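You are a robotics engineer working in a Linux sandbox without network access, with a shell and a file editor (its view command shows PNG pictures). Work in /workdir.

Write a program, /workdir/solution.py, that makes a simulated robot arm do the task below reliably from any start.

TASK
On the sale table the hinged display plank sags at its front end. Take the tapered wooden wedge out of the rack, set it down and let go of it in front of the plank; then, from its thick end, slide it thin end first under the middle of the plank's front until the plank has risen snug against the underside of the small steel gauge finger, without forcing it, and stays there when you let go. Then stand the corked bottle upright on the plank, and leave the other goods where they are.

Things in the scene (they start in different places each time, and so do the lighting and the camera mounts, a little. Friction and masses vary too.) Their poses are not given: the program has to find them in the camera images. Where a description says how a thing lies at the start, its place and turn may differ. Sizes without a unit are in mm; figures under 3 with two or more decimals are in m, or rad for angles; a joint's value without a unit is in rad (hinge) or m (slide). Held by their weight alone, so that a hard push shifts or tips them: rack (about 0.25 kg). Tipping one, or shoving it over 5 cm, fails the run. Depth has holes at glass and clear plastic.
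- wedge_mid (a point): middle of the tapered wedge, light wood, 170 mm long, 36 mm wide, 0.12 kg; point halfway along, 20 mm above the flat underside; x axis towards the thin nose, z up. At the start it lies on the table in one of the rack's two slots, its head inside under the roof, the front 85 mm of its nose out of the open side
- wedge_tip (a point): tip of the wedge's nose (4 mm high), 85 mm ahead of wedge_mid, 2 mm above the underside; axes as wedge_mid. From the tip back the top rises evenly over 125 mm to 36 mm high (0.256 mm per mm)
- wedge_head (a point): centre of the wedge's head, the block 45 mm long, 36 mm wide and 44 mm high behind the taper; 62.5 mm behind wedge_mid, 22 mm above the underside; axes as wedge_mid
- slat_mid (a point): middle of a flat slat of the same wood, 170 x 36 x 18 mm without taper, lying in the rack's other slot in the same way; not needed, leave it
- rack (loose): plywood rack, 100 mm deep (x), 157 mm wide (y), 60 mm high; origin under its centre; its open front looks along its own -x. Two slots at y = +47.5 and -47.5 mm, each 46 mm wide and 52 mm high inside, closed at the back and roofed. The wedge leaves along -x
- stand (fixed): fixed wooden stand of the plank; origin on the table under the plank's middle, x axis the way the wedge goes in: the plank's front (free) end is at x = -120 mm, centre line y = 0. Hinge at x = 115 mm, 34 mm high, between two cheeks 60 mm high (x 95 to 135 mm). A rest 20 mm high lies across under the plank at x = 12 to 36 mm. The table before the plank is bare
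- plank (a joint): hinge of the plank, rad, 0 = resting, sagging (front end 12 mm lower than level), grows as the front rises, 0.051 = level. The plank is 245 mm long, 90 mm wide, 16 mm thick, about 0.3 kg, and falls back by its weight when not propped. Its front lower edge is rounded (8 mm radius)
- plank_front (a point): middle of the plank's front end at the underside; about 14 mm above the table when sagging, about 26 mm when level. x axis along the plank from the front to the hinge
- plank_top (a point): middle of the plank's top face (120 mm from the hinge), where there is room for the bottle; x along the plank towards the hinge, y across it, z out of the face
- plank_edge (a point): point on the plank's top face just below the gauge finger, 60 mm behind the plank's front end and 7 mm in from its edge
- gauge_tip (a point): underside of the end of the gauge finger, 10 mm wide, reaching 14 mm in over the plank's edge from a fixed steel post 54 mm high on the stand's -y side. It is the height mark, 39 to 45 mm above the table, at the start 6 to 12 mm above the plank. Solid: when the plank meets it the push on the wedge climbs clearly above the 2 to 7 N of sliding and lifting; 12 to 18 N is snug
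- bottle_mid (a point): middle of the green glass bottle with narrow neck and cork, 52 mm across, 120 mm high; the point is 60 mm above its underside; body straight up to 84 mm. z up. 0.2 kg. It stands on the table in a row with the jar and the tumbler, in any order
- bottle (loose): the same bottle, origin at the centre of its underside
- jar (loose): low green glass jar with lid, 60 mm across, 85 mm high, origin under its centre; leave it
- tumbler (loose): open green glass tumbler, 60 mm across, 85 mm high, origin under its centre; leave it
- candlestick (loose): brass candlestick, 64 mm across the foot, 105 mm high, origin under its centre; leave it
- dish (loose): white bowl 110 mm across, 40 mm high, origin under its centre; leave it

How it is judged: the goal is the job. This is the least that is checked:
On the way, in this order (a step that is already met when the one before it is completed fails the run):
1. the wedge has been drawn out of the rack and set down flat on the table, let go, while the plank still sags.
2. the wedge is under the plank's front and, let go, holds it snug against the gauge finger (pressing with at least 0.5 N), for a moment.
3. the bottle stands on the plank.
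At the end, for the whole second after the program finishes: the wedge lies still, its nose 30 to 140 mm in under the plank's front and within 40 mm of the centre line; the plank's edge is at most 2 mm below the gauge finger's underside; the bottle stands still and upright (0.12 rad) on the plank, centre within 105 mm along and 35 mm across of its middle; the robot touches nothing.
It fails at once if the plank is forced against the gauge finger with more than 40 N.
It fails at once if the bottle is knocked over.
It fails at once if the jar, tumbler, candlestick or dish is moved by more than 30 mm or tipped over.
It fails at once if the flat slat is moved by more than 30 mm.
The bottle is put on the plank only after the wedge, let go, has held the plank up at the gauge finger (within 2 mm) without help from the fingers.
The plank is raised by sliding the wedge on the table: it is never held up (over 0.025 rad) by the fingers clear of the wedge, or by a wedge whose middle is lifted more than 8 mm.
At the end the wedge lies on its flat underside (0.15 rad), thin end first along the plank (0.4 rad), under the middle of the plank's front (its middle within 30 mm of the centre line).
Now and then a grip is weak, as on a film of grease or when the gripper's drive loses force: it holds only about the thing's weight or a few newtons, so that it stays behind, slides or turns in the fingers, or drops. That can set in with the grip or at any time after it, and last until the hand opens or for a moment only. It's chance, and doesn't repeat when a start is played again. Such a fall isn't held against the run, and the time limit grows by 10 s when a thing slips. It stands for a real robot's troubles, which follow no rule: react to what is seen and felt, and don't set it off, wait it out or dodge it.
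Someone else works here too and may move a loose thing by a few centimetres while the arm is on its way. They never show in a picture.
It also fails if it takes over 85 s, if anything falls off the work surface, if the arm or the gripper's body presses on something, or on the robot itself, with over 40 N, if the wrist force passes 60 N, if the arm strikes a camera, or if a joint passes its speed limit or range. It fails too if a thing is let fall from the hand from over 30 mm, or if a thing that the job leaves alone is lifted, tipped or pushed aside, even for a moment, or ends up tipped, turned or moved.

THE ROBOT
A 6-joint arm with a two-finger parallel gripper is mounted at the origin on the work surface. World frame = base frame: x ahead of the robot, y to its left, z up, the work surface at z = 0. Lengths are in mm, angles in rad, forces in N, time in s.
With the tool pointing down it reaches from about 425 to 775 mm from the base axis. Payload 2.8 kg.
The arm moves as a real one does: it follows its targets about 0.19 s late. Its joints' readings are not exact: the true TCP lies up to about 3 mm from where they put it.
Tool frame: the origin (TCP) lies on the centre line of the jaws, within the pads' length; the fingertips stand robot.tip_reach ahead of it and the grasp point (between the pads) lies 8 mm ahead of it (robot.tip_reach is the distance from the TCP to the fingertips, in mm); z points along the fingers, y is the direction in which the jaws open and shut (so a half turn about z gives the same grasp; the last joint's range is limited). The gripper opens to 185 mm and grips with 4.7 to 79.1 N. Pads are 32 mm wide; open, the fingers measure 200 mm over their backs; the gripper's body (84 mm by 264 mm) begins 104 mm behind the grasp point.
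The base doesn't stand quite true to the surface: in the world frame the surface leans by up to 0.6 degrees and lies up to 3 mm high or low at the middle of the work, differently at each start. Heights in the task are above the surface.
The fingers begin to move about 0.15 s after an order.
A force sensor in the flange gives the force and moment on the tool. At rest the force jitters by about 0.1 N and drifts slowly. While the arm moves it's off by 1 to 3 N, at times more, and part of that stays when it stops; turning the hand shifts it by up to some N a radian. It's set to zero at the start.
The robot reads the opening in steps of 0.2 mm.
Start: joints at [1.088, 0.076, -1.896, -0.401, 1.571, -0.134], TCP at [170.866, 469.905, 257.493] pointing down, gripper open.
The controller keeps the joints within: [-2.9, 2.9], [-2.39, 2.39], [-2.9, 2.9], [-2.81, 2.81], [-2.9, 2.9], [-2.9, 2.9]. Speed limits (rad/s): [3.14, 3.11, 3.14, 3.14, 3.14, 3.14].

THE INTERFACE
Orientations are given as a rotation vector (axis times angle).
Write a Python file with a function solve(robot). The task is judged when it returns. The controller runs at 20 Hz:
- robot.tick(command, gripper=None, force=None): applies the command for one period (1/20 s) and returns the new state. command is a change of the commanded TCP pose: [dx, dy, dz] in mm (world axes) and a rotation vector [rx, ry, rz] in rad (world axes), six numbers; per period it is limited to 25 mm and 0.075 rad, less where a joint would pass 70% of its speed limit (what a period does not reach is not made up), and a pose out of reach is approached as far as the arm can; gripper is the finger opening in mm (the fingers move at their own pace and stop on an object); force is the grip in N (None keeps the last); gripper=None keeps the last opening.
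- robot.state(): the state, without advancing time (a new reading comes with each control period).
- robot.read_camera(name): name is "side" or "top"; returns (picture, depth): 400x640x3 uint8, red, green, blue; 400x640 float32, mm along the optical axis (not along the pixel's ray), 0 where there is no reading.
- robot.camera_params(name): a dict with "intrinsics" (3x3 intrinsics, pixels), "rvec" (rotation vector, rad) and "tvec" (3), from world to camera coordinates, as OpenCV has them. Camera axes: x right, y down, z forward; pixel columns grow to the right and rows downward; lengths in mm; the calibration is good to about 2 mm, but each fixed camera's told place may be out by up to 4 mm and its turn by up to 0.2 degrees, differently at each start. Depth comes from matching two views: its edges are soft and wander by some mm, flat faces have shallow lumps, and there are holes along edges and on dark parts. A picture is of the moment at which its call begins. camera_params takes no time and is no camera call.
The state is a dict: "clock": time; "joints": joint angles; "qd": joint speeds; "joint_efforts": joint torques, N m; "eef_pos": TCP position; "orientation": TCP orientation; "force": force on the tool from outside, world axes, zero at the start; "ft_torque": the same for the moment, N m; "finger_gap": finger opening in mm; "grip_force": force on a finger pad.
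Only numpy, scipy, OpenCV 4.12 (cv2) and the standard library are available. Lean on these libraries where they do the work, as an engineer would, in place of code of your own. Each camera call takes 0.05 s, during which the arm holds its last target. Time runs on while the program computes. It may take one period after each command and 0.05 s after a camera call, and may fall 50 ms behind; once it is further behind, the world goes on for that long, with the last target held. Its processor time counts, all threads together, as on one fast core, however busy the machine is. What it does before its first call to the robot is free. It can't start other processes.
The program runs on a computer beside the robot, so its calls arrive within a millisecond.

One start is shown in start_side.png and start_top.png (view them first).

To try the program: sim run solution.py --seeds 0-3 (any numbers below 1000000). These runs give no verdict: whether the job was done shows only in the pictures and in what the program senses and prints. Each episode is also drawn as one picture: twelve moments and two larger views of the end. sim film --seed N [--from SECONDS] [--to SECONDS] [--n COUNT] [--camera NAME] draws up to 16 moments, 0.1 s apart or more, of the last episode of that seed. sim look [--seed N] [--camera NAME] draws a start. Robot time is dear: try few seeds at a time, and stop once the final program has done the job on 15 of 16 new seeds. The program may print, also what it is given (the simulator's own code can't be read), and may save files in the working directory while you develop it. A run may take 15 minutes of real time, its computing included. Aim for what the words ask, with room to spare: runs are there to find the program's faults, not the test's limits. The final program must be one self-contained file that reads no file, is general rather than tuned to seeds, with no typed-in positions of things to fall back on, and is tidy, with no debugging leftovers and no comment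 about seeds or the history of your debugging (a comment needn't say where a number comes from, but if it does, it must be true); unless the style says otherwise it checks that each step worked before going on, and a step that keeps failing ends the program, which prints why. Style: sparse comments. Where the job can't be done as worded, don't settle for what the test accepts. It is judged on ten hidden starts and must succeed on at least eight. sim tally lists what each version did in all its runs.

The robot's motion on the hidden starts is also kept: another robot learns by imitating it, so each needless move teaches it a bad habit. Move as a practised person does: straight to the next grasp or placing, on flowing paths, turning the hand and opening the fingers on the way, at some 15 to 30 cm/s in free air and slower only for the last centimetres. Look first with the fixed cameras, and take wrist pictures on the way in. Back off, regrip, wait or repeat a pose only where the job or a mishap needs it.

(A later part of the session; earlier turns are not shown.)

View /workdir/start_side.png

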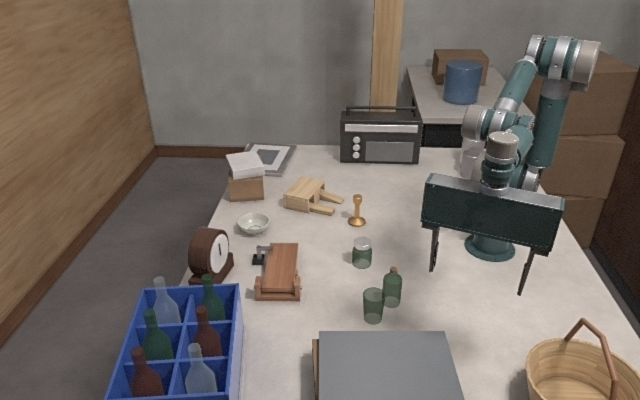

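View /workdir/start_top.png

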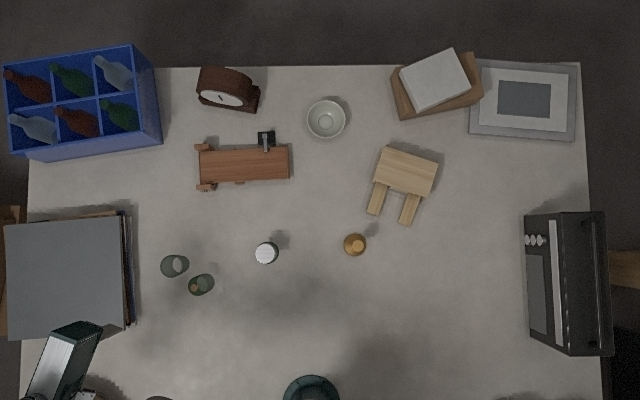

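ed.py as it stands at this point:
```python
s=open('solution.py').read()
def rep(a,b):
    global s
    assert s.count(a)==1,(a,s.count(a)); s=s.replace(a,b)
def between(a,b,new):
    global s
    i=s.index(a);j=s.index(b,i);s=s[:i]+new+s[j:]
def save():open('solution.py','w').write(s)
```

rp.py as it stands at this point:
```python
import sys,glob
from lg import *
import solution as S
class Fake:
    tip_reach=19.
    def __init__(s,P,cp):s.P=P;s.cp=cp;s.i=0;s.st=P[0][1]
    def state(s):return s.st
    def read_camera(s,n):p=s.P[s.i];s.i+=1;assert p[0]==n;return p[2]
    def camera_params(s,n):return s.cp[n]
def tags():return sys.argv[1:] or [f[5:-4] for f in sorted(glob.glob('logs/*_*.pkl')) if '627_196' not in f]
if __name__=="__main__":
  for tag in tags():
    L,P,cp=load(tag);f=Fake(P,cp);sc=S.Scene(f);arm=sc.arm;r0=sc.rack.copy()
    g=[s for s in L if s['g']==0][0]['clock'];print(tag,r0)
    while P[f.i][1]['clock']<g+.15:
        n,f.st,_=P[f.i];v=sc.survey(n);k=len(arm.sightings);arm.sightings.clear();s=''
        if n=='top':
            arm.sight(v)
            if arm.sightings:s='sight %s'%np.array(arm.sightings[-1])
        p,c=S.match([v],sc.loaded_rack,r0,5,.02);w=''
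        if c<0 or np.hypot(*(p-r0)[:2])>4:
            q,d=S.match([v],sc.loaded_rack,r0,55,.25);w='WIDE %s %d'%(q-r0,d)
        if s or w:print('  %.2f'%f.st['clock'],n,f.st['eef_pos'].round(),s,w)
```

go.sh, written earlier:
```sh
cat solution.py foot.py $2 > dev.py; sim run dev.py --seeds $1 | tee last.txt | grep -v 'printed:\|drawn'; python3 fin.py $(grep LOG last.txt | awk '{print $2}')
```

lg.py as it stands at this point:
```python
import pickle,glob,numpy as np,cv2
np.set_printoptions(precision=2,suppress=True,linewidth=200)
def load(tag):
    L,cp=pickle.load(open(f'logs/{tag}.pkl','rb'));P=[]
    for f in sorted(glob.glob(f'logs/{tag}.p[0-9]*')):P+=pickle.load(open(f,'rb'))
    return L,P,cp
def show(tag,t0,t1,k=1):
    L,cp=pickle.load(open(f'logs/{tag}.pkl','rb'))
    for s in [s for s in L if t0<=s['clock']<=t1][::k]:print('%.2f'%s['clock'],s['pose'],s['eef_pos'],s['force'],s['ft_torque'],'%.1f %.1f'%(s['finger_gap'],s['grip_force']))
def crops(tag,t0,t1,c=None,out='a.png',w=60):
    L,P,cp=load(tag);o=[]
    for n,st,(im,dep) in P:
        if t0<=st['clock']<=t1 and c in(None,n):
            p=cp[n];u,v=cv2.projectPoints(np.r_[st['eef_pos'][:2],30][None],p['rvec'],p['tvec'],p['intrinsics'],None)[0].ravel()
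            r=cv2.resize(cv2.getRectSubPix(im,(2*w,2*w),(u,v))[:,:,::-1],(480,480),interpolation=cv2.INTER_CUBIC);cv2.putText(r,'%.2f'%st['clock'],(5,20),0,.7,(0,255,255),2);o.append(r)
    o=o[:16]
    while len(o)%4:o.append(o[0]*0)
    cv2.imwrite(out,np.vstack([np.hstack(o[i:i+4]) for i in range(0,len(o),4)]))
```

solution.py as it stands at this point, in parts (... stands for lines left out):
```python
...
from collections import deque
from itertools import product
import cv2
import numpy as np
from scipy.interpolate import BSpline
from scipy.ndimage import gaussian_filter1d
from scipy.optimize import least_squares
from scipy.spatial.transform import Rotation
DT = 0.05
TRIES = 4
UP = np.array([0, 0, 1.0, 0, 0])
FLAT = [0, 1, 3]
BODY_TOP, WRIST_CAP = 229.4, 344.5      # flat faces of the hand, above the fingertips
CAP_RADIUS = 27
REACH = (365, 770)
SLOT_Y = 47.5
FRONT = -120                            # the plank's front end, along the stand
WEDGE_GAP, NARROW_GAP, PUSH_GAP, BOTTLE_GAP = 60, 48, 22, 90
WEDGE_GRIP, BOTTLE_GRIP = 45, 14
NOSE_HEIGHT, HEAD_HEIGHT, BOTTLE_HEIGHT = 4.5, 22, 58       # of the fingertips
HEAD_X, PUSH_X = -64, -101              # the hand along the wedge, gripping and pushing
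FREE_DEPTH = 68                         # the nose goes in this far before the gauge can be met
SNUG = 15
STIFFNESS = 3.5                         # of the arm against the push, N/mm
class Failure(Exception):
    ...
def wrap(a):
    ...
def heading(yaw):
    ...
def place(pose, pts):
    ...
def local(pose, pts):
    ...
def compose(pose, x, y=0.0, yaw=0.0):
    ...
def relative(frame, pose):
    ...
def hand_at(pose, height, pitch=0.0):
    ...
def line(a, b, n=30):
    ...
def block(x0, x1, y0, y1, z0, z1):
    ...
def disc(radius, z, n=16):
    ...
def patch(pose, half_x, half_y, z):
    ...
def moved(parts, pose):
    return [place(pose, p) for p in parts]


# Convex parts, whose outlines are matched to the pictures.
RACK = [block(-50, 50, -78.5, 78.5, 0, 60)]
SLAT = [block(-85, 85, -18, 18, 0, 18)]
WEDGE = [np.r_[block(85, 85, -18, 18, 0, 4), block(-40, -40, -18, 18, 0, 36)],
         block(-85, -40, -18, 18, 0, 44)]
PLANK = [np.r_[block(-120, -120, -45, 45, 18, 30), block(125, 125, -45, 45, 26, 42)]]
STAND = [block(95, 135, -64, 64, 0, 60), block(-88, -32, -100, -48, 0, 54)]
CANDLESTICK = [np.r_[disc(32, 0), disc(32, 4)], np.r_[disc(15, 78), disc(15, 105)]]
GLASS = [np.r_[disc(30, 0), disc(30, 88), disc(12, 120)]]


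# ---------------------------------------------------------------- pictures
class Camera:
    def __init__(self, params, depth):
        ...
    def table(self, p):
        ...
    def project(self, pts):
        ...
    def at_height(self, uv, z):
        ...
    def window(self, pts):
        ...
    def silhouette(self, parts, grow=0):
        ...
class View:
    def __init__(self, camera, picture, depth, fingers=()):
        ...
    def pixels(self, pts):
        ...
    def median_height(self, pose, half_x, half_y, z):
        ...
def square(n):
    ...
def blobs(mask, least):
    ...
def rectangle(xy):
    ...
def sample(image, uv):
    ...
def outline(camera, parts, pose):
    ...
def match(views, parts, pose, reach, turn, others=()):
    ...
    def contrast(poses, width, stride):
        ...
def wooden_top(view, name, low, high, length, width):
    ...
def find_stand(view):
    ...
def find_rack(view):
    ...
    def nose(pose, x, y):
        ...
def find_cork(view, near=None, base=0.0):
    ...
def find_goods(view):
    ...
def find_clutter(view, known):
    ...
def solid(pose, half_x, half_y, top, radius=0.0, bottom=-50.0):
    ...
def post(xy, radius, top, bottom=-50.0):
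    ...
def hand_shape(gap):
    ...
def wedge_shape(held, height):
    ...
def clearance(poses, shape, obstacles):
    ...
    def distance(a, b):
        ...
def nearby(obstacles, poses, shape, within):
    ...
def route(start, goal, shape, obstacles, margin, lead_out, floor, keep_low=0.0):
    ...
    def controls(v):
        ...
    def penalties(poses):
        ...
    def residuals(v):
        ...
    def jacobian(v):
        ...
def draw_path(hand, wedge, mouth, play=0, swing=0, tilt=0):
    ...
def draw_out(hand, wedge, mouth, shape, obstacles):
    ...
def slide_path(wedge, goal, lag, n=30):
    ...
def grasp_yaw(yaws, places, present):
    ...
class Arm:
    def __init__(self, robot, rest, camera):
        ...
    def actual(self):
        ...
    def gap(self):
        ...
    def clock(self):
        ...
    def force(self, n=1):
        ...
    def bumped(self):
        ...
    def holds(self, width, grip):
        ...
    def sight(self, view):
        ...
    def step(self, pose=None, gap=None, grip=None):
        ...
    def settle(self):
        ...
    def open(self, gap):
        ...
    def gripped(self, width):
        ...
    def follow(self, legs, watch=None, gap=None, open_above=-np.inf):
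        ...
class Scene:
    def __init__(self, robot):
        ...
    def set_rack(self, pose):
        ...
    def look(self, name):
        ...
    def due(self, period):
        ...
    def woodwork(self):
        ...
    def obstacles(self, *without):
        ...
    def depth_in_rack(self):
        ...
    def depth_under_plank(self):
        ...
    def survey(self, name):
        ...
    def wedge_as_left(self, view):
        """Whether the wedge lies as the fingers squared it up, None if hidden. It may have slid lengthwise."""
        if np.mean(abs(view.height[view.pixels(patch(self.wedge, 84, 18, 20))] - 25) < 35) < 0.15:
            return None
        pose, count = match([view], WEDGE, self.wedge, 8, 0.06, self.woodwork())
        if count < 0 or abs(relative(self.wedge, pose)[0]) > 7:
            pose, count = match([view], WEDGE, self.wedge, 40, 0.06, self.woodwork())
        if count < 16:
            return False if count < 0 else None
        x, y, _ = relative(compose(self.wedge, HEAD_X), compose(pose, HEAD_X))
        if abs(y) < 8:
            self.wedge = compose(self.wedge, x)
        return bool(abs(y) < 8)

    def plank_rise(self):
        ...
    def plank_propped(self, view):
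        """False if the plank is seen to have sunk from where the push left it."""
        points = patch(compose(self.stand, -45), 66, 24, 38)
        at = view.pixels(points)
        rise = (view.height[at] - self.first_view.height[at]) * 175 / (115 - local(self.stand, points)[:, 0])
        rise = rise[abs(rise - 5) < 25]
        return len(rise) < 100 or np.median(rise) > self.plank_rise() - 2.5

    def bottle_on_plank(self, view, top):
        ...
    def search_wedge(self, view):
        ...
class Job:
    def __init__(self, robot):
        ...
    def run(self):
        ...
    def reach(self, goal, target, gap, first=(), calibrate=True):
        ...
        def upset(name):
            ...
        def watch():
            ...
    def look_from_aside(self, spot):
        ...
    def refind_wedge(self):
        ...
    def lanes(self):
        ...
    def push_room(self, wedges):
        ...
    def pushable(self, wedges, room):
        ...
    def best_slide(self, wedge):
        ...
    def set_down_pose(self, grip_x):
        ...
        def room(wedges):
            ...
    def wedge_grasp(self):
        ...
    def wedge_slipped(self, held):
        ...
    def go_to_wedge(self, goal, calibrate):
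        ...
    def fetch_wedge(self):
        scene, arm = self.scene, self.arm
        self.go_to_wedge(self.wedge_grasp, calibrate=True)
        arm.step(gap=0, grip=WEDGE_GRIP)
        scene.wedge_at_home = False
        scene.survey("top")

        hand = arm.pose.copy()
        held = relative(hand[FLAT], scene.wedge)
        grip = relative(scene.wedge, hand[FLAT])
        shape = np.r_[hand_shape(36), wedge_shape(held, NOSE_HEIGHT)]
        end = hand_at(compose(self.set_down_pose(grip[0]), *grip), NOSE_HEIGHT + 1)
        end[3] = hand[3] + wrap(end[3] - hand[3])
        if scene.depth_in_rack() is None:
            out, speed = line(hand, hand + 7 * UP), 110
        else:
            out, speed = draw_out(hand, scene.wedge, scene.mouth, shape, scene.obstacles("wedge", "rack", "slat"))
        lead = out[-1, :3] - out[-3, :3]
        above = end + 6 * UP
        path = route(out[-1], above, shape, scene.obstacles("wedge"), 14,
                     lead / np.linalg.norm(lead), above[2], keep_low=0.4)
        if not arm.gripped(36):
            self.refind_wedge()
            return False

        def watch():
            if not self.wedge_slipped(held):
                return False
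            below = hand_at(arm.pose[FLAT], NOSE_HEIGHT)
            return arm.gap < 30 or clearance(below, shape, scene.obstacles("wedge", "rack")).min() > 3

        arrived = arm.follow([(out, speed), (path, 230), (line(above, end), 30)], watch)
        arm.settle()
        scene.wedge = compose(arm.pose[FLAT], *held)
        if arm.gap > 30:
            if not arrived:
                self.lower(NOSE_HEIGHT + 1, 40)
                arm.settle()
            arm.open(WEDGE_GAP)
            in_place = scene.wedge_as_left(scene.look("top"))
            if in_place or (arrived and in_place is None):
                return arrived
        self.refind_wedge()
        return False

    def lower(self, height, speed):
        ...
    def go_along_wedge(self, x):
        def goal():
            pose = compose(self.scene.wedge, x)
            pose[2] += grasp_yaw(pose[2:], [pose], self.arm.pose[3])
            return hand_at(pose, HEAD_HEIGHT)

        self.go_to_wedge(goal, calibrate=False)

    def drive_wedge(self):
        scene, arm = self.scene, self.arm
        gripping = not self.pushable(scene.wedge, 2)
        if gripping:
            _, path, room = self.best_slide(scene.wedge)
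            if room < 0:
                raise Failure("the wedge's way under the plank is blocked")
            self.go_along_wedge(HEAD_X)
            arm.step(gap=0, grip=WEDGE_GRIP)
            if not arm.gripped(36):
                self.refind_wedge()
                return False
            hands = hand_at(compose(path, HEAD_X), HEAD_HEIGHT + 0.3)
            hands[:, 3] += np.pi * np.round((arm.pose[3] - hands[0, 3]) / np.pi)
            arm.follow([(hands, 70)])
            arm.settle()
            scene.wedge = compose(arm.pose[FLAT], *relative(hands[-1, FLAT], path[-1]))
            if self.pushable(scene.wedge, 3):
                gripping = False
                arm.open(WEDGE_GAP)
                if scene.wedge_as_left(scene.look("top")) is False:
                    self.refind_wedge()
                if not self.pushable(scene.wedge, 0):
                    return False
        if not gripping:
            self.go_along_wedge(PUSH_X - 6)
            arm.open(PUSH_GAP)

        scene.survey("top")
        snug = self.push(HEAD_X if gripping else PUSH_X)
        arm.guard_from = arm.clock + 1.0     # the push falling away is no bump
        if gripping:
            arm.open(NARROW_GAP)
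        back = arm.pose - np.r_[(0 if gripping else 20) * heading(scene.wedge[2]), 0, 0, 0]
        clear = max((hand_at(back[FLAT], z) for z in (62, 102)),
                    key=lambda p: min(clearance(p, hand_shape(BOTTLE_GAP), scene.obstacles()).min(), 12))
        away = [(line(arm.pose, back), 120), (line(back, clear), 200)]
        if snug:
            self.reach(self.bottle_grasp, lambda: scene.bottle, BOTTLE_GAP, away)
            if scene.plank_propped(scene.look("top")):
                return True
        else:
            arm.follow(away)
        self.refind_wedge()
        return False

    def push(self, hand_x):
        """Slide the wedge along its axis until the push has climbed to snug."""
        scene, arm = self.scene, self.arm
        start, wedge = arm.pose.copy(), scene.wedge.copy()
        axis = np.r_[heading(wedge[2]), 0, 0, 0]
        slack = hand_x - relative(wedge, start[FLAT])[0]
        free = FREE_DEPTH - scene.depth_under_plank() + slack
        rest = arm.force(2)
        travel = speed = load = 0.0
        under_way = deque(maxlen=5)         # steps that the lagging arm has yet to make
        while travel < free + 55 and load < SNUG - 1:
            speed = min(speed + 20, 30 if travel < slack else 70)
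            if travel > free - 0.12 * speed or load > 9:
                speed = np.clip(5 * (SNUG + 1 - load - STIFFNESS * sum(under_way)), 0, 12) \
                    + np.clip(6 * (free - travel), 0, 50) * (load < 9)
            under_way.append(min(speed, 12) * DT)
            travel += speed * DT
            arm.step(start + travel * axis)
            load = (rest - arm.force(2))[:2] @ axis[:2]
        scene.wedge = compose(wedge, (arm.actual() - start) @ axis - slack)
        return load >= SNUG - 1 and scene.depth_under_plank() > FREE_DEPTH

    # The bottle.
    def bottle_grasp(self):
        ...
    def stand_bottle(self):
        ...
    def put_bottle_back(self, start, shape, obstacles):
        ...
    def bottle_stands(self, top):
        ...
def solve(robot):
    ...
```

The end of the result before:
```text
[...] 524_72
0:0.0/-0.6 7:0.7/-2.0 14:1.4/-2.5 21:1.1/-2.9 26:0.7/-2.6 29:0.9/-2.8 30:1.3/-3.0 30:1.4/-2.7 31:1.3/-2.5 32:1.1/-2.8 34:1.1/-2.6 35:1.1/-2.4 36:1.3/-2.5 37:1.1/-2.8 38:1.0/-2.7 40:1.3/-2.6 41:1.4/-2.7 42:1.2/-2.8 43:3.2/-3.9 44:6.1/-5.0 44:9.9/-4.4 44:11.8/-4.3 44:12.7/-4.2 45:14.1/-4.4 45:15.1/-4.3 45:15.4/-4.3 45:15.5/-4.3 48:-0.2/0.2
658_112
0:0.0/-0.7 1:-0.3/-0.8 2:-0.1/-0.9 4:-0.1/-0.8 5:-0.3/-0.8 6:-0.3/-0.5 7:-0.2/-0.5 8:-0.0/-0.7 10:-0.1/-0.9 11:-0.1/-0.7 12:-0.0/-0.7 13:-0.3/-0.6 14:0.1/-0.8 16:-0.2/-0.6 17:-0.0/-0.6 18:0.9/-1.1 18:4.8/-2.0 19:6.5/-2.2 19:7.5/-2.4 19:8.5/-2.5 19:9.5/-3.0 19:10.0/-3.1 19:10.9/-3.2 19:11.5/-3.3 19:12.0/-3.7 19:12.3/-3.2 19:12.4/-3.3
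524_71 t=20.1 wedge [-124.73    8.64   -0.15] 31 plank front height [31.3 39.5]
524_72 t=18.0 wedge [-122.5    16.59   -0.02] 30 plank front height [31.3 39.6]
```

```bash
cd /workdir && python3 - <<'E'
from ed import *
rep("travel = speed = load = 0.0","travel = speed = load = sunk = 0.0")
rep('''            arm.step(start + travel * axis)
''','''            if hand_x == HEAD_X:            # let the table, not the fingers, bear the plank
                sunk = min(sunk + np.clip(0.04 * (rest[2] + 2 - arm.force(2)[2]), -0.2, 0.2), 4)
            arm.step(start + travel * axis - sunk * UP)
''')
save()
E
sh go.sh 103,11; sim tally | tail -2; python3 - <<'E'
from lg import *
import re
T=open('last.txt').read()
for tag,(t0,t1) in zip(re.findall(r'LOG (\S+)',T),re.findall(r'([\d.]+)-([\d.]+) push',T)):
    L,_=pickle.load(open(f'logs/{tag}.pkl','rb'));R=[s for s in L if float(t0)<=s['clock']<=float(t1)+.4];print(tag)
    a=R[-8]['eef_pos'][:2]-R[0]['eef_pos'][:2];a/=np.hypot(*a)
    print(' '.join('%.1f:%.1f/%.1f(%.1f)'%((s['eef_pos']-R[0]['eef_pos'])[:2]@a,-(s['force']-R[0]['force'])[:2]@a,s['force'][2],s['pose'][2]) for s in R[::2]))
E
```

```text
seed 103: ran (27.12 s, 0.82 s of it while the program computed)
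  peaks (forces smoothed over 0.04 s; joint_speed as a share of its limit): {'wrist_N': 14.85, 'joint_speed': 0.3}; upsets: ['bottle was moved 18 mm at 18.4 s']
    LOG 589_80
    0.22 stand [589.48  80.21   1.71] rack [ 633.51 -218.65   -0.13] -47.5 bottle [483.03 313.88]
    0.22-4.27 reach -> None off [ 1.   -5.    1.55]
    4.97-5.08 gripped -> True 35.776
    9.12-9.12 wedge_as_left -> None 
    0.22-9.12 fetch_wedge -> True wedge@stand [-188.55  -73.3     1.04] depth -25.5
    9.97-10.32 gripped -> True 35.948
    14.07-16.68 push -> True wedge@stand [-117.68  -15.48    0.22] depth 85.3
    18.52 top sees bottle [483.03 313.88] -> [482.8  295.64]
    16.93-20.68 reach -> None off [-1.   -5.    0.91]
    20.73-20.73 plank_propped -> True 
    9.12-20.73 drive_wedge -> True wedge@stand [-117.68  -15.48    0.22] depth 85.3
    20.77-21.18 gripped -> True 51.772
    23.82-24.38 lower -> True [590.38  80.57 101.16  -1.35  -0.  ]
    20.73-25.73 stand_bottle -> True [589.27  80.56 174.94  -1.35  -0.  ]
    DONE
seed 11: ran (24.97 s, 0.47 s of it while the program computed)
  peaks (forces smoothed over 0.04 s; joint_speed as a share of its limit): {'wrist_N': 17.69, 'joint_speed': 0.4}
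    LOG 524_72
    0.20 stand [524.02  72.26   1.39] rack [ 570.82 -199.45    0.09] 47.5 bottle [303.8  370.49]
    0.20-3.85 reach -> None off [ 4.    0.   -4.58]
    4.25-4.35 gripped -> True 35.776
    9.75-9.75 wedge_as_left -> True 
    0.20-9.75 fetch_wedge -> True wedge@stand [-217.97   35.      0.  ] depth -13.0
    10.60-10.95 gripped -> True 35.776
    12.50-14.45 push -> True wedge@stand [-121.94   16.      0.  ] depth 83.1
    14.70-17.95 reach -> None off [ 3.    5.   -4.26]
    18.00-18.00 plank_propped -> True 
    9.75-18.00 drive_wedge -> True wedge@stand [-121.94   16.      0.  ] depth 83.1
    18.05-18.45 gripped -> True 51.772
    21.70-22.25 lower -> True [524.59  72.57 100.42  -1.42  -0.  ]
    18.00-23.60 stand_bottle -> True [523.78  72.56 174.64  -1.42  -0.  ]
    DONE
2 run
589_80 t=20.7 wedge [-117.3   -16.35    0.2 ] 28 plank front height [31.6 41.1]
524_72 t=17.9 wedge [-126.22   17.8     0.01] 30 plank front height [31.3 39.9]
version 18, dev.py: 2 runs, on seeds 11,103; peak wrist force 18 N, highest fall 0 mm, largest shift of a thing to be left alone 0 mm
The program as it stands hasn't run.
589_80
0.0:0.0/-2.0(22.2) 0.1:0.3/-1.9(22.1) 0.5:0.1/-1.8(21.9) 0.9:0.3/-1.2(21.8) 1.8:1.0/-0.5(21.7) 3.5:1.2/-0.1(21.7) 5.2:0.9/0.3(21.7) 6.9:1.1/0.5(21.7) 8.4:1.2/1.0(21.8) 9.7:1.5/0.9(21.9) 11.0:1.3/1.1(22.0) 12.2:1.3/1.2(22.1) 13.5:1.2/0.7(22.2) 14.8:1.2/0.6(22.3) 16.0:1.1/0.4(22.4) 17.1:2.0/-1.0(22.4) 17.8:5.0/-2.6(22.4) 18.3:7.5/-4.2(22.2) 18.6:8.8/-4.4(21.9) 18.7:9.7/-3.7(21.6) 18.9:10.5/-2.8(21.3) 19.0:10.8/-1.6(21.1) 19.0:11.8/-1.1(21.0) 19.1:12.5/0.3(20.9) 19.1:13.0/-0.0(21.0) 19.3:13.7/-1.6(21.0) 19.4:14.0/-1.9(20.9) 19.4:14.7/-2.2(20.9) 22.8:-0.5/-0.5(20.9) 24.5:-0.2/-0.2(26.1)
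524_72
0.0:0.0/-2.3(22.2) 0.4:0.2/-2.4(22.1) 1.2:0.5/-2.1(21.9) 2.3:0.4/-1.4(21.8) 3.5:1.3/2.0(21.7) 4.6:1.6/3.1(21.9) 5.9:1.4/3.2(22.2) 7.1:1.0/1.2(22.4) 8.4:1.0/0.7(22.6) 9.6:0.6/0.6(22.7) 10.8:1.0/0.8(22.7) 12.0:1.0/0.3(22.8) 13.2:0.6/-1.8(22.9) 14.3:3.5/-5.0(22.8) 14.7:7.8/-7.0(22.5) 14.9:9.6/-6.4(22.1) 15.0:10.7/-6.4(21.7) 15.1:12.2/-7.4(21.3) 15.2:13.5/-9.0(20.9) 15.2:14.1/-8.8(20.5) 15.3:13.2/-5.3(20.5) 17.4:-1.3/0.7(20.5) 18.9:-1.3/0.5(21.4)
```

```bash
cd /workdir && python3 - <<'E'
from ed import *
rep("travel = speed = load = sunk = 0.0","travel = speed = load = borne = sunk = 0.0")
rep("while travel < free + 55 and load < SNUG - 1:","while travel < free + 55 and (load < SNUG - 1 or (borne > 2 and sunk < 4)):")
rep('''            if hand_x == HEAD_X:            # let the table, not the fingers, bear the plank
                sunk = min(sunk + np.clip(0.04 * (rest[2] + 2 - arm.force(2)[2]), -0.2, 0.2), 4)
''','')
rep('''            load = (rest - arm.force(2))[:2] @ axis[:2]
''','''            load = (rest - arm.force(2))[:2] @ axis[:2]
            if gripping:                    # let the table, not the fingers, bear the plank
                borne = rest[2] - arm.force(2)[2]
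                sunk = min(sunk + np.clip(0.04 * (borne + 2), -0.2, 0.2), 4)
''')
rep("def push(self, hand_x):","def push(self, gripping):")
rep("slack = hand_x - relative(","slack = (HEAD_X if gripping else PUSH_X) - relative(")
rep("self.push(HEAD_X if gripping else PUSH_X)","self.push(gripping)")
save()
E
sed -n '/def push(/,/# The bottle/p' solution.py; awk 'length>120{print NR}' solution.py; python3 -m pyflakes solution.py
cat > diffs.py <<'E'
import sys,glob,cv2,numpy as np,os
o=[]
for s in sys.argv[1:]:
    f=max(glob.glob('pics/film_*_%s.png'%s),key=os.path.getmtime);im=cv2.imread(f)[675:]
    r=np.hstack([im[110:340,130:480],im[120:350,780:1030]]);r=cv2.resize(r,None,fx=1.5,fy=1.5,interpolation=cv2.INTER_CUBIC);cv2.putText(r,s,(5,22),0,.8,(0,255,255),2);o.append(r)
if len(o)%2:o.append(o[0]*0)
cv2.imwrite('a.png',np.vstack([np.hstack(o[i:i+2]) for i in range(0,len(o),2)]))
E
sim run solution.py --seeds 200-203 | grep -v drawn; sim tally | tail -1; python3 diffs.py 200 201 202 203
```

View /workdir/a.png

```text
    def push(self, gripping):
        """Slide the wedge along its axis until the push has climbed to snug."""
        scene, arm = self.scene, self.arm
        start, wedge = arm.pose.copy(), scene.wedge.copy()
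        axis = np.r_[heading(wedge[2]), 0, 0, 0]
        slack = (HEAD_X if gripping else PUSH_X) - relative(wedge, start[FLAT])[0]
        free = FREE_DEPTH - scene.depth_under_plank() + slack
        rest = arm.force(2)
        travel = speed = load = borne = sunk = 0.0
        under_way = deque(maxlen=5)         # steps that the lagging arm has yet to make
        while travel < free + 55 and (load < SNUG - 1 or (borne > 2 and sunk < 4)):
            speed = min(speed + 20, 30 if travel < slack else 70)
            if travel > free - 0.12 * speed or load > 9:
                speed = np.clip(5 * (SNUG + 1 - load - STIFFNESS * sum(under_way)), 0, 12) \
                    + np.clip(6 * (free - travel), 0, 50) * (load < 9)
            under_way.append(min(speed, 12) * DT)
            travel += speed * DT
            arm.step(start + travel * axis - sunk * UP)
            load = (rest - arm.force(2))[:2] @ axis[:2]
            if gripping:                    # let the table, not the fingers, bear the plank
                borne = rest[2] - arm.force(2)[2]
                sunk = min(sunk + np.clip(0.04 * (borne + 2), -0.2, 0.2), 4)
        scene.wedge = compose(wedge, (arm.actual() - start) @ axis - slack)
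        return load >= SNUG - 1 and scene.depth_under_plank() > FREE_DEPTH

    # The bottle.
seed 200: ran (25.56 s, 0.26 s of it while the program computed)
  peaks (forces smoothed over 0.04 s; joint_speed as a share of its limit): {'wrist_N': 15.2, 'joint_speed': 0.38}
seed 201: ran (27.04 s, 0.39 s of it while the program computed)
  peaks (forces smoothed over 0.04 s; joint_speed as a share of its limit): {'wrist_N': 15.4, 'joint_speed': 0.37}
seed 202: ran (29.07 s, 0.57 s of it while the program computed)
  peaks (forces smoothed over 0.04 s; joint_speed as a share of its limit): {'wrist_N': 19.75, 'joint_speed': 0.27}
seed 203: ran (30.06 s, 0.41 s of it while the program computed)
  peaks (forces smoothed over 0.04 s; joint_speed as a share of its limit): {'wrist_N': 14.99, 'joint_speed': 0.35}; upsets: ['bottle was moved 23 mm at 20.9 s']
4 run
version 19, solution.py as it stands: 4 runs, on seeds 200-203; peak wrist force 20 N, highest fall 0 mm, largest shift of a thing to be left alone 0 mm
```

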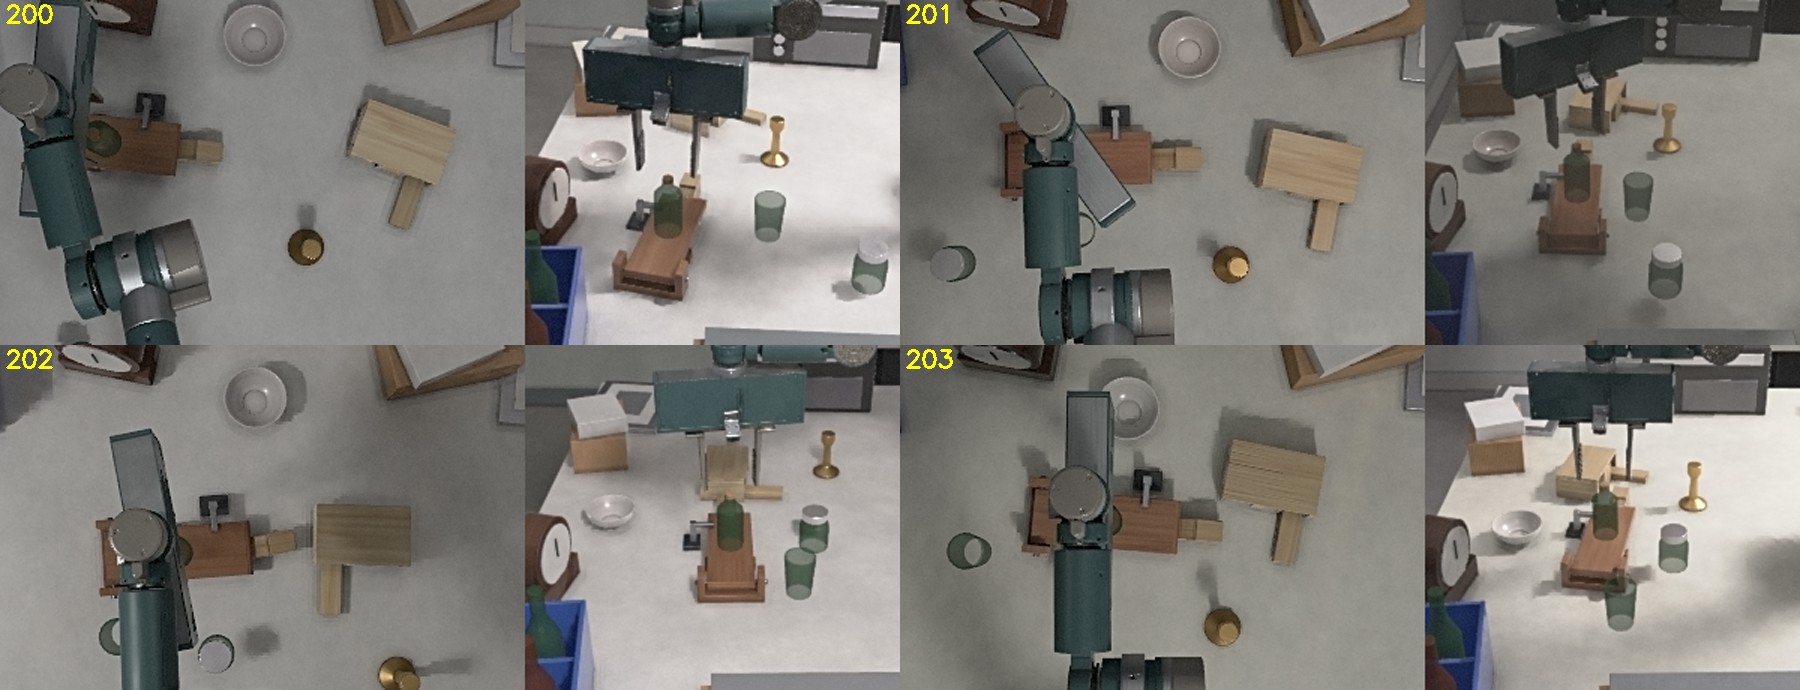

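```bash
cd /workdir && sim run solution.py --seeds 204-207 | grep -v drawn; sim tally | tail -1; python3 diffs.py 204 205 206 207
```

View /workdir/a.png

```text
seed 204: ran (22.57 s, 0.28 s of it while the program computed)
  peaks (forces smoothed over 0.04 s; joint_speed as a share of its limit): {'wrist_N': 13.77, 'joint_speed': 0.37}
seed 205: ran (26.15 s, 0.3 s of it while the program computed)
  peaks (forces smoothed over 0.04 s; joint_speed as a share of its limit): {'wrist_N': 14.79, 'joint_speed': 0.39}; upsets: ['bottle was moved 21 mm at 1.9 s']
seed 206: ran (41.94 s, 1.34 s of it while the program computed)
  peaks (forces smoothed over 0.04 s; joint_speed as a share of its limit): {'wrist_N': 14.66, 'joint_speed': 0.38}; upsets: ['bottle was moved 22 mm at 35.8 s']
  printed:
    Stopped: the wedge's way under the plank is blocked
seed 207: ran (26.17 s, 0.42 s of it while the program computed)
  peaks (forces smoothed over 0.04 s; joint_speed as a share of its limit): {'wrist_N': 14.58, 'joint_speed': 0.35}; upsets: ['bottle was moved 16 mm at 1.3 s']
4 run
version 19, solution.py as it stands: 8 runs, on seeds 200-207; peak wrist force 20 N, highest fall 0 mm, largest shift of a thing to be left alone 0 mm
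```

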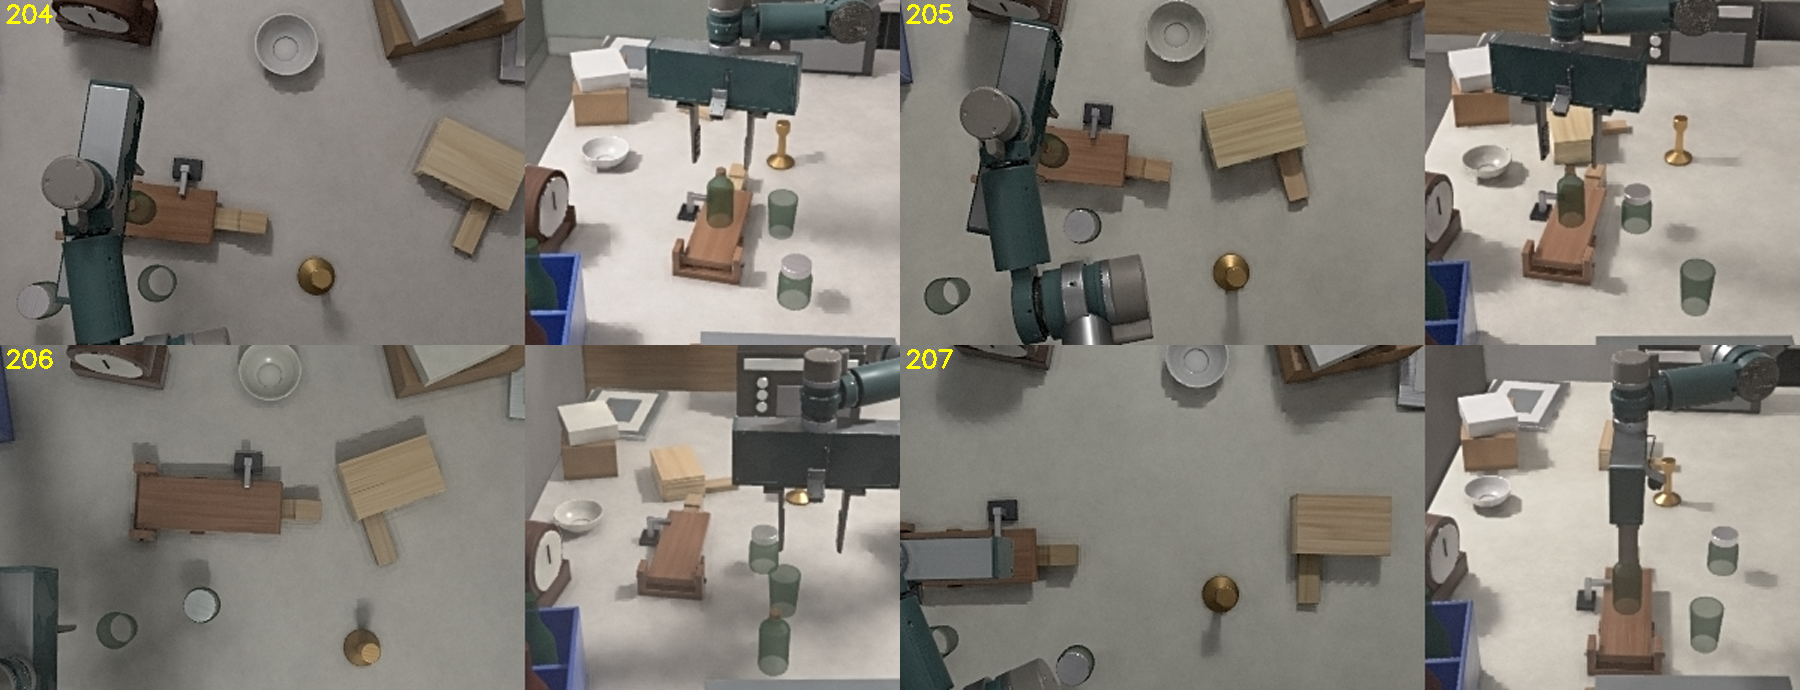

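```bash
cd /workdir && cp $(ls -t pics/film_*_206.png | head -1) f206.png; sh go.sh 206
```

View /workdir/f206.png

```text
seed 206: ran (38.32 s, 1.22 s of it while the program computed)
  peaks (forces smoothed over 0.04 s; joint_speed as a share of its limit): {'wrist_N': 16.8, 'joint_speed': 0.38}; upsets: ['bottle was moved 22 mm at 28.6 s']
    LOG 599_66
    0.18 stand [599.03  66.09   1.5 ] rack [ 638.39 -240.5     0.31] -47.5 bottle [419.79 351.72]
    0.18-4.33 reach -> None off [ 0.   -1.    1.56]
    5.07-5.17 gripped -> True 35.776
    10.32-10.32 wedge_as_left -> False 
    10.32-12.97 refind_wedge -> None wedge@stand [-198.44   68.57   -0.91] depth -26.1
    0.18-12.97 fetch_wedge -> False wedge@stand [-198.44   68.57   -0.91] depth -26.1
    12.97-15.22 reach -> None off [ 0.   -2.    0.93]
    15.74-15.84 gripped -> True 35.776
    17.14-17.14 wedge_as_left -> True 
    12.97-17.14 fetch_wedge -> True wedge@stand [-196.17   66.84   -0.91] depth -24.0
    17.74-18.09 gripped -> True 35.776
    22.19-26.39 push -> True wedge@stand [-100.4   -0.     0. ] depth 104.6
    29.14 side sees bottle [419.63 351.66] -> [411.15 372.79]
    26.64-31.24 reach -> None off [-2.   2.   1.3]
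    31.29-31.29 plank_propped -> True 
    17.14-31.29 drive_wedge -> True wedge@stand [-100.4   -0.     0. ] depth 104.6
    31.34-31.74 gripped -> True 51.428000000000004
    34.89-35.59 lower -> True [599.71  66.47 102.54  -1.56  -0.  ]
    31.29-36.94 stand_bottle -> True [598.9   66.45 177.43  -1.56  -0.  ]
    DONE
1 run
599_66 t=31.2 wedge [-103.65   -5.17   -0.07] 23 plank front height [32.2 44.5]
```

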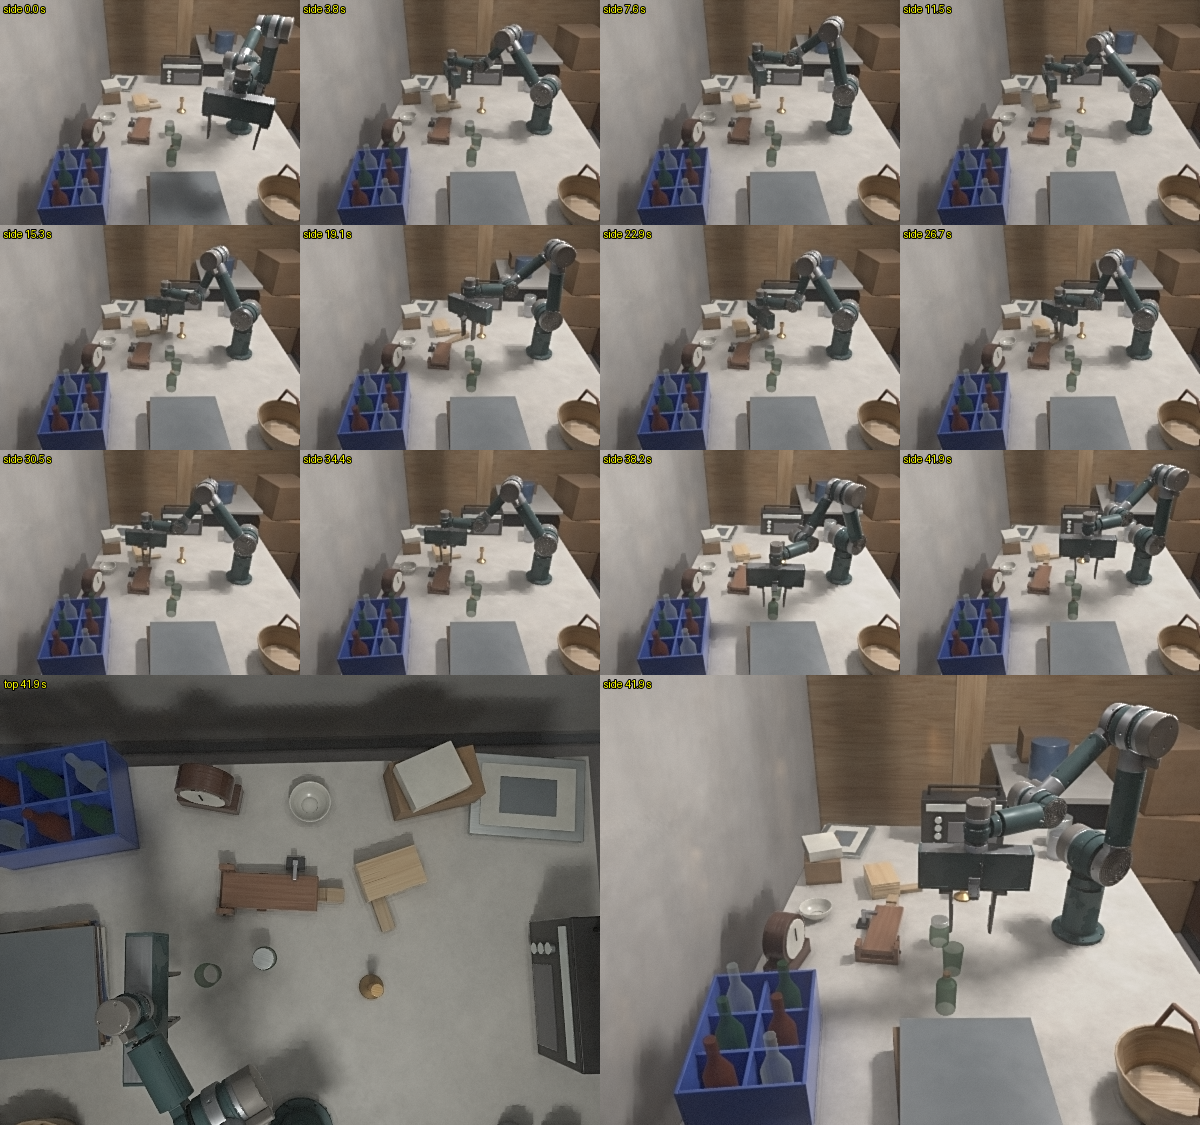

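```bash
cd /workdir && export OMP_NUM_THREADS=1 OPENBLAS_NUM_THREADS=1 && cat > chk.py <<'E'
from rp import *
from solution import *
o=[]
for tag in tags():
    L,P,cp=load(tag);f=Fake(P,cp);j=Job(f);sc=j.scene
    g=[s for s in L if 45<s['finger_gap']<56 and s['grip_force']>9 and s['pose'][2]>50]
    if not g:continue
    f.i=[i for i,p in enumerate(P) if p[0]=='top' and p[1]['clock']<g[0]['clock']][-1];f.st=P[f.i][1];view=sc.look('top')
    # deepest push pose
    R=[s for s in L if s['clock']<g[0]['clock'] and 19<s['pose'][2]<23 and s['finger_gap']<38]
    s=max(R,key=lambda s:local(sc.stand,s['pose'][:2])[0]);d=local(sc.stand,s['pose'][:2])[0]+120+(186 if s['finger_gap']<30 else 149)
    points = patch(compose(sc.stand, -45), 66, 24, 38);at = view.pixels(points)
    rise = (view.height[at] - sc.first_view.height[at]) * 175 / (115 - local(sc.stand, points)[:, 0]);rise = rise[abs(rise - 5) < 25]
    print(tag,'cmd depth %.0f'%d,'pred %.1f'%((.256*(d-4)-12.2)*175/227),'seen %.1f'%np.median(rise) if len(rise) else '',len(rise))
E
python3 chk.py 2>&1; python3 - <<'E'
import sys;sys.argv=sys.argv[:1]
from rp import *
from solution import *
L,P,cp=load('599_66');f=Fake(P,cp);j=Job(f);sc=j.scene;o=[]
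for t in(10.27,17.09):
    f.i=int(np.argmin([abs(p[1]['clock']-t) for p in P]));f.st=P[f.i][1];im=P[f.i][2][0];v=sc.look('top')
    h=[s for s in L if s['clock']<=t][-1]['pose'];w=compose(h[FLAT],0,0,np.pi*(np.cos(h[3]-sc.stand[2]+.9)<0));w=compose(w,-24 if t<11 else 20)
    print(np.mean(abs(v.height[v.pixels(patch(w, 84, 18, 20))] - 25) < 35))
    for r in(.4,8,40):
        p,c=match([v],WEDGE,w,r,.06,sc.woodwork());print(t,relative(w,p),c)
    big=cv2.resize(im[:,:,::-1],None,fx=5,fy=5,interpolation=cv2.INTER_CUBIC)
    pts,_=outline(v.camera,WEDGE,w);uv=v.camera.project(place(w,pts));hid=cv2.dilate(np.uint8(v.height>64),square(7))
    for u in uv:cv2.circle(big,tuple(int(x) for x in u*5+2),2,(0,0,255) if hid[int(u[1]+.5),int(u[0]+.5)] else (0,255,0),-1)
    u=np.int32(uv.mean(0)*5);o.append(big[u[1]-280:u[1]+280,u[0]-280:u[0]+280])
cv2.imwrite('a.png',np.hstack(o))
E
```

View /workdir/a.png

```text
509_184 cmd depth 57 pred 1.1 seen 7.4 736
509_185 cmd depth 92 pred 8.1 seen 8.3 752
524_71 cmd depth 68 pred 3.3 seen 7.1 759
524_72 cmd depth 86 pred 6.9 seen 7.7 756
544_247 cmd depth 100 pred 9.5 seen 8.7 760
545_249 cmd depth 100 pred 9.5 seen 9.1 759
558_80 cmd depth 102 pred 10.0 seen 9.6 758
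569_237 cmd depth 96 pred 8.7 seen 8.4 759
576_234 cmd depth 99 pred 9.3 seen 9.7 626
578_96 cmd depth 59 pred 1.4 seen 7.0 445
584_262 cmd depth 94 pred 8.3 seen 7.6 566
589_80 cmd depth 96 pred 8.7 seen 7.4 758
594_124 cmd depth 107 pred 11.0 seen 10.0 555
599_66 cmd depth 109 pred 11.3 seen 10.0 758
613_285 cmd depth 104 pred 10.3 seen 10.4 755
613_287 cmd depth 104 pred 10.4 seen 11.1 763
618_99 cmd depth 98 pred 9.1 seen 8.2 759
655_67 cmd depth 67 pred 3.0 seen 10.2 760
656_116 cmd depth 111 pred 11.7 seen 11.2 757
657_116 cmd depth 110 pred 11.6 seen 11.5 757
658_112 cmd depth 109 pred 11.3 seen 10.5 763
0.25101214574898784
10.27 [0. 0. 0.] 12
10.27 [-4.16 -2.93 -0.01] -1
10.27 [-3.94 -2.75 -0.01] -1
0.3535762483130904
17.09 [0. 0. 0.] 17
17.09 [ 0.31 -0.21 -0.03] 17
17.09 [-0.01  0.01 -0.04] 17
```

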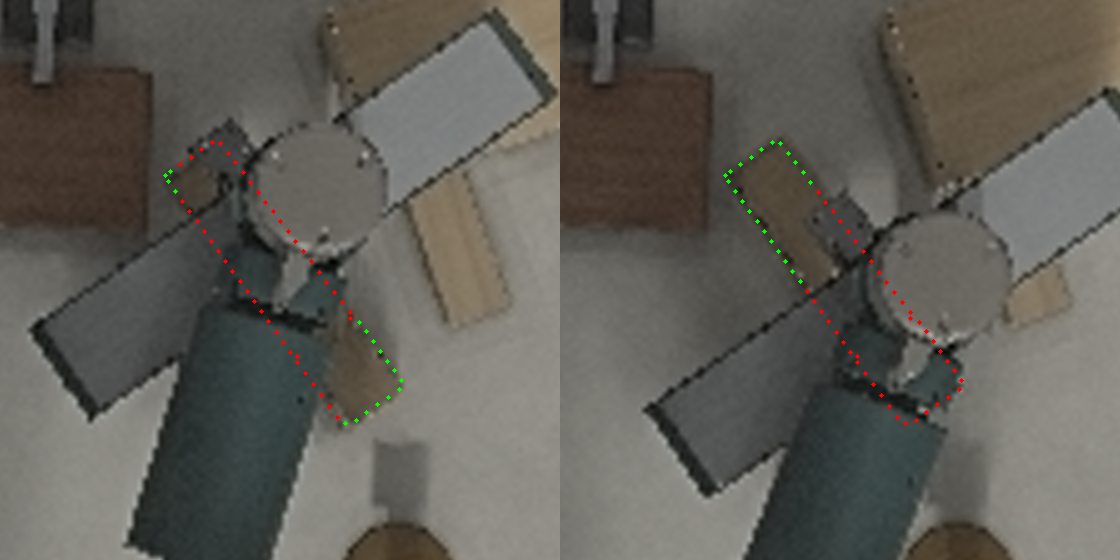

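```bash
cd /workdir && export OMP_NUM_THREADS=1 OPENBLAS_NUM_THREADS=1 && python3 - <<'E'
from ed import *
rep('''        if np.mean(abs(view.height[view.pixels(patch(self.wedge, 84, 18, 20))] - 25) < 35) < 0.15:
            return None
''','''        at = view.pixels(place(self.wedge, WEDGE_TOP))
        in_sight = abs(view.height[at] - 25) < 35
        if in_sight.mean() < 0.15:
            return None
''')
rep("            return False if count < 0 else None\n","            return False if np.mean(view.wood[at][in_sight] > 0.04) < 0.7 else None\n")
rep('''PLANK = [np.r_''','''WEDGE_TOP = [(x, y, 44 if x < -40 else 25.8 - 0.256 * x) for x in range(-80, 81, 4) for y in range(-14, 15, 4)]
PLANK = [np.r_''')
rep("self.plank_rise() - 2.5","self.plank_rise() - 3")
rep('''        end = hand_at(compose(self.set_down_pose(grip[0]), *grip), NOSE_HEIGHT + 1)
''','''        target = self.set_down_pose(grip[0])
        end = hand_at(compose(target, *grip), NOSE_HEIGHT + 1)
''')
rep('''                return arrived
        self.refind_wedge()
        return False
''','''                return arrived
        self.refind_wedge()
        return np.all(abs(relative(target, scene.wedge)) < (8, 8, 0.08))
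''')
between('    def drive_wedge(self):','''        if not gripping:
            self.go_along_wedge(PUSH_X - 6)''','''    def steer_wedge(self):
        """Take the wedge by its head and slide it into a lane, unless it is in one. False if the grip missed."""
        scene, arm = self.scene, self.arm
        _, y, yaw = relative(scene.stand, scene.wedge)
        in_lane = scene.depth_under_plank() > FREE_DEPTH - 15 and abs(y) < 22 and abs(yaw) < 0.28
        _, path, room = self.best_slide(scene.wedge)
        if room < 0 and not in_lane:
            raise Failure("the wedge's way under the plank is blocked")
        self.go_along_wedge(HEAD_X)
        arm.step(gap=0, grip=WEDGE_GRIP)
        if not arm.gripped(36):
            return False
        if not in_lane:
            hands = hand_at(compose(path, HEAD_X), HEAD_HEIGHT + 0.3)
            hands[:, 3] += np.pi * np.round((arm.pose[3] - hands[0, 3]) / np.pi)
            arm.follow([(hands, 70)])
            arm.settle()
            scene.wedge = compose(arm.pose[FLAT], *relative(hands[-1, FLAT], path[-1]))
        return True

    def drive_wedge(self):
        scene, arm = self.scene, self.arm
        gripping = not self.pushable(scene.wedge, 2)
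        if gripping:
            if not self.steer_wedge():
                self.refind_wedge()
                return False
            if self.pushable(scene.wedge, 3):
                gripping = False
                arm.open(WEDGE_GAP)
                if scene.wedge_as_left(scene.look("top")) is False:
                    self.refind_wedge()
                if not self.pushable(scene.wedge, 0):
                    return False
''')
rep('''        _, path, room = self.best_slide(scene.wedge)
        if room < 0 and not in_lane:
            raise Failure("the wedge's way under the plank is blocked")
''','''        if not in_lane:
            _, path, room = self.best_slide(scene.wedge)
            if room < 0:
                raise Failure("the wedge's way under the plank is blocked")
''')
save()
E
cat > wl.py <<'E'
from rp import *
from solution import *
for tag in tags():
    L,P,cp=load(tag);f=Fake(P,cp);j=Job(f);sc=j.scene;home=sc.wedge.copy()
    G=[i for i,s in enumerate(L) if s['g']==0][0];e=[i for i,s in enumerate(L) if i>G and s['g']==60][0]
    held=relative(L[G]['pose'][FLAT],home);w=compose(L[e]['pose'][FLAT],*held)
    f.i=[i for i,p in enumerate(P) if p[0]=='top' and p[1]['clock']>L[e]['clock']][0];f.st=P[f.i][1];v=sc.look('top');r=[]
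    for d in((0,0,0),(-20,0,0),(0,45,0),(0,-45,0),(0,120,1)):
        sc.wedge=compose(w,*d);at=v.pixels(place(sc.wedge,WEDGE_TOP));k=abs(v.height[at]-25)<35
        r.append('%s(%.2f %.2f)'%(sc.wedge_as_left(v),k.mean(),np.mean(v.wood[at][k]>.04) if k.any() else 0))
    print(tag,*r)
E
python3 wl.py
```

```text
509_184 True(0.36 1.00) True(0.48 0.89) False(0.52 0.02) False(0.60 0.00) False(0.26 0.00)
509_185 True(0.37 1.00) True(0.48 0.91) False(0.52 0.03) False(0.61 0.00) False(0.25 0.00)
524_71 True(0.30 0.97) True(0.36 0.95) False(0.51 0.00) False(0.52 0.07) None(0.09 0.53)
524_72 True(0.24 1.00) None(0.34 0.90) False(0.50 0.00) False(0.54 0.13) None(0.22 0.70)
544_247 False(1.00 0.20) False(0.99 0.31) False(0.99 0.15) False(0.94 0.26) False(1.00 0.00)
545_249 True(0.51 1.00) True(0.64 0.90) False(0.51 0.00) False(0.52 0.00) False(0.33 0.00)
558_80 True(0.32 1.00) True(0.41 0.85) False(0.51 0.00) False(0.48 0.00) False(0.20 0.00)
569_237 True(0.99 1.00) True(1.00 0.96) False(0.91 0.10) False(1.00 0.00) False(1.00 0.00)
576_234 True(0.50 1.00) True(0.61 0.92) False(0.51 0.00) False(0.48 0.00) False(0.39 0.00)
577_95 True(0.41 1.00) True(0.48 0.93) False(0.49 0.00) False(0.47 0.36) False(0.25 0.01)
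578_96 True(0.43 1.00) True(0.49 0.91) False(0.48 0.00) False(0.45 0.39) False(0.26 0.01)
584_262 False(0.99 0.33) False(0.99 0.39) False(1.00 0.52) False(0.83 0.57) False(0.87 0.52)
589_80 None(0.00 0.00) None(0.10 0.06) False(0.24 0.05) False(0.39 0.34) None(0.19 0.79)
594_124 None(0.17 1.00) None(0.29 0.77) False(0.28 0.00) False(0.39 0.33) False(0.23 0.55)
599_66 None(0.25 1.00) None(0.31 0.78) None(0.13 0.58) False(0.45 0.09) False(0.51 0.00)
613_285 True(0.52 1.00) True(0.64 0.87) False(0.51 0.01) False(0.49 0.00) False(0.73 0.00)
613_287 None(0.48 1.00) None(0.57 1.00) False(0.48 0.35) False(0.53 0.24) False(0.56 0.67)
618_99 True(0.36 0.99) None(0.40 0.93) False(0.36 0.08) False(0.38 0.00) False(0.37 0.00)
655_67 True(0.39 1.00) True(0.43 0.89) False(0.32 0.09) False(0.45 0.26) False(0.39 0.00)
656_116 True(0.41 1.00) True(0.45 0.89) False(0.36 0.00) False(0.36 0.00) False(0.39 0.00)
657_116 True(0.41 1.00) True(0.44 0.89) False(0.33 0.00) False(0.39 0.00) False(0.36 0.00)
658_112 True(0.42 1.00) True(0.48 0.92) False(0.41 0.00) False(0.39 0.00) False(0.44 0.00)
```

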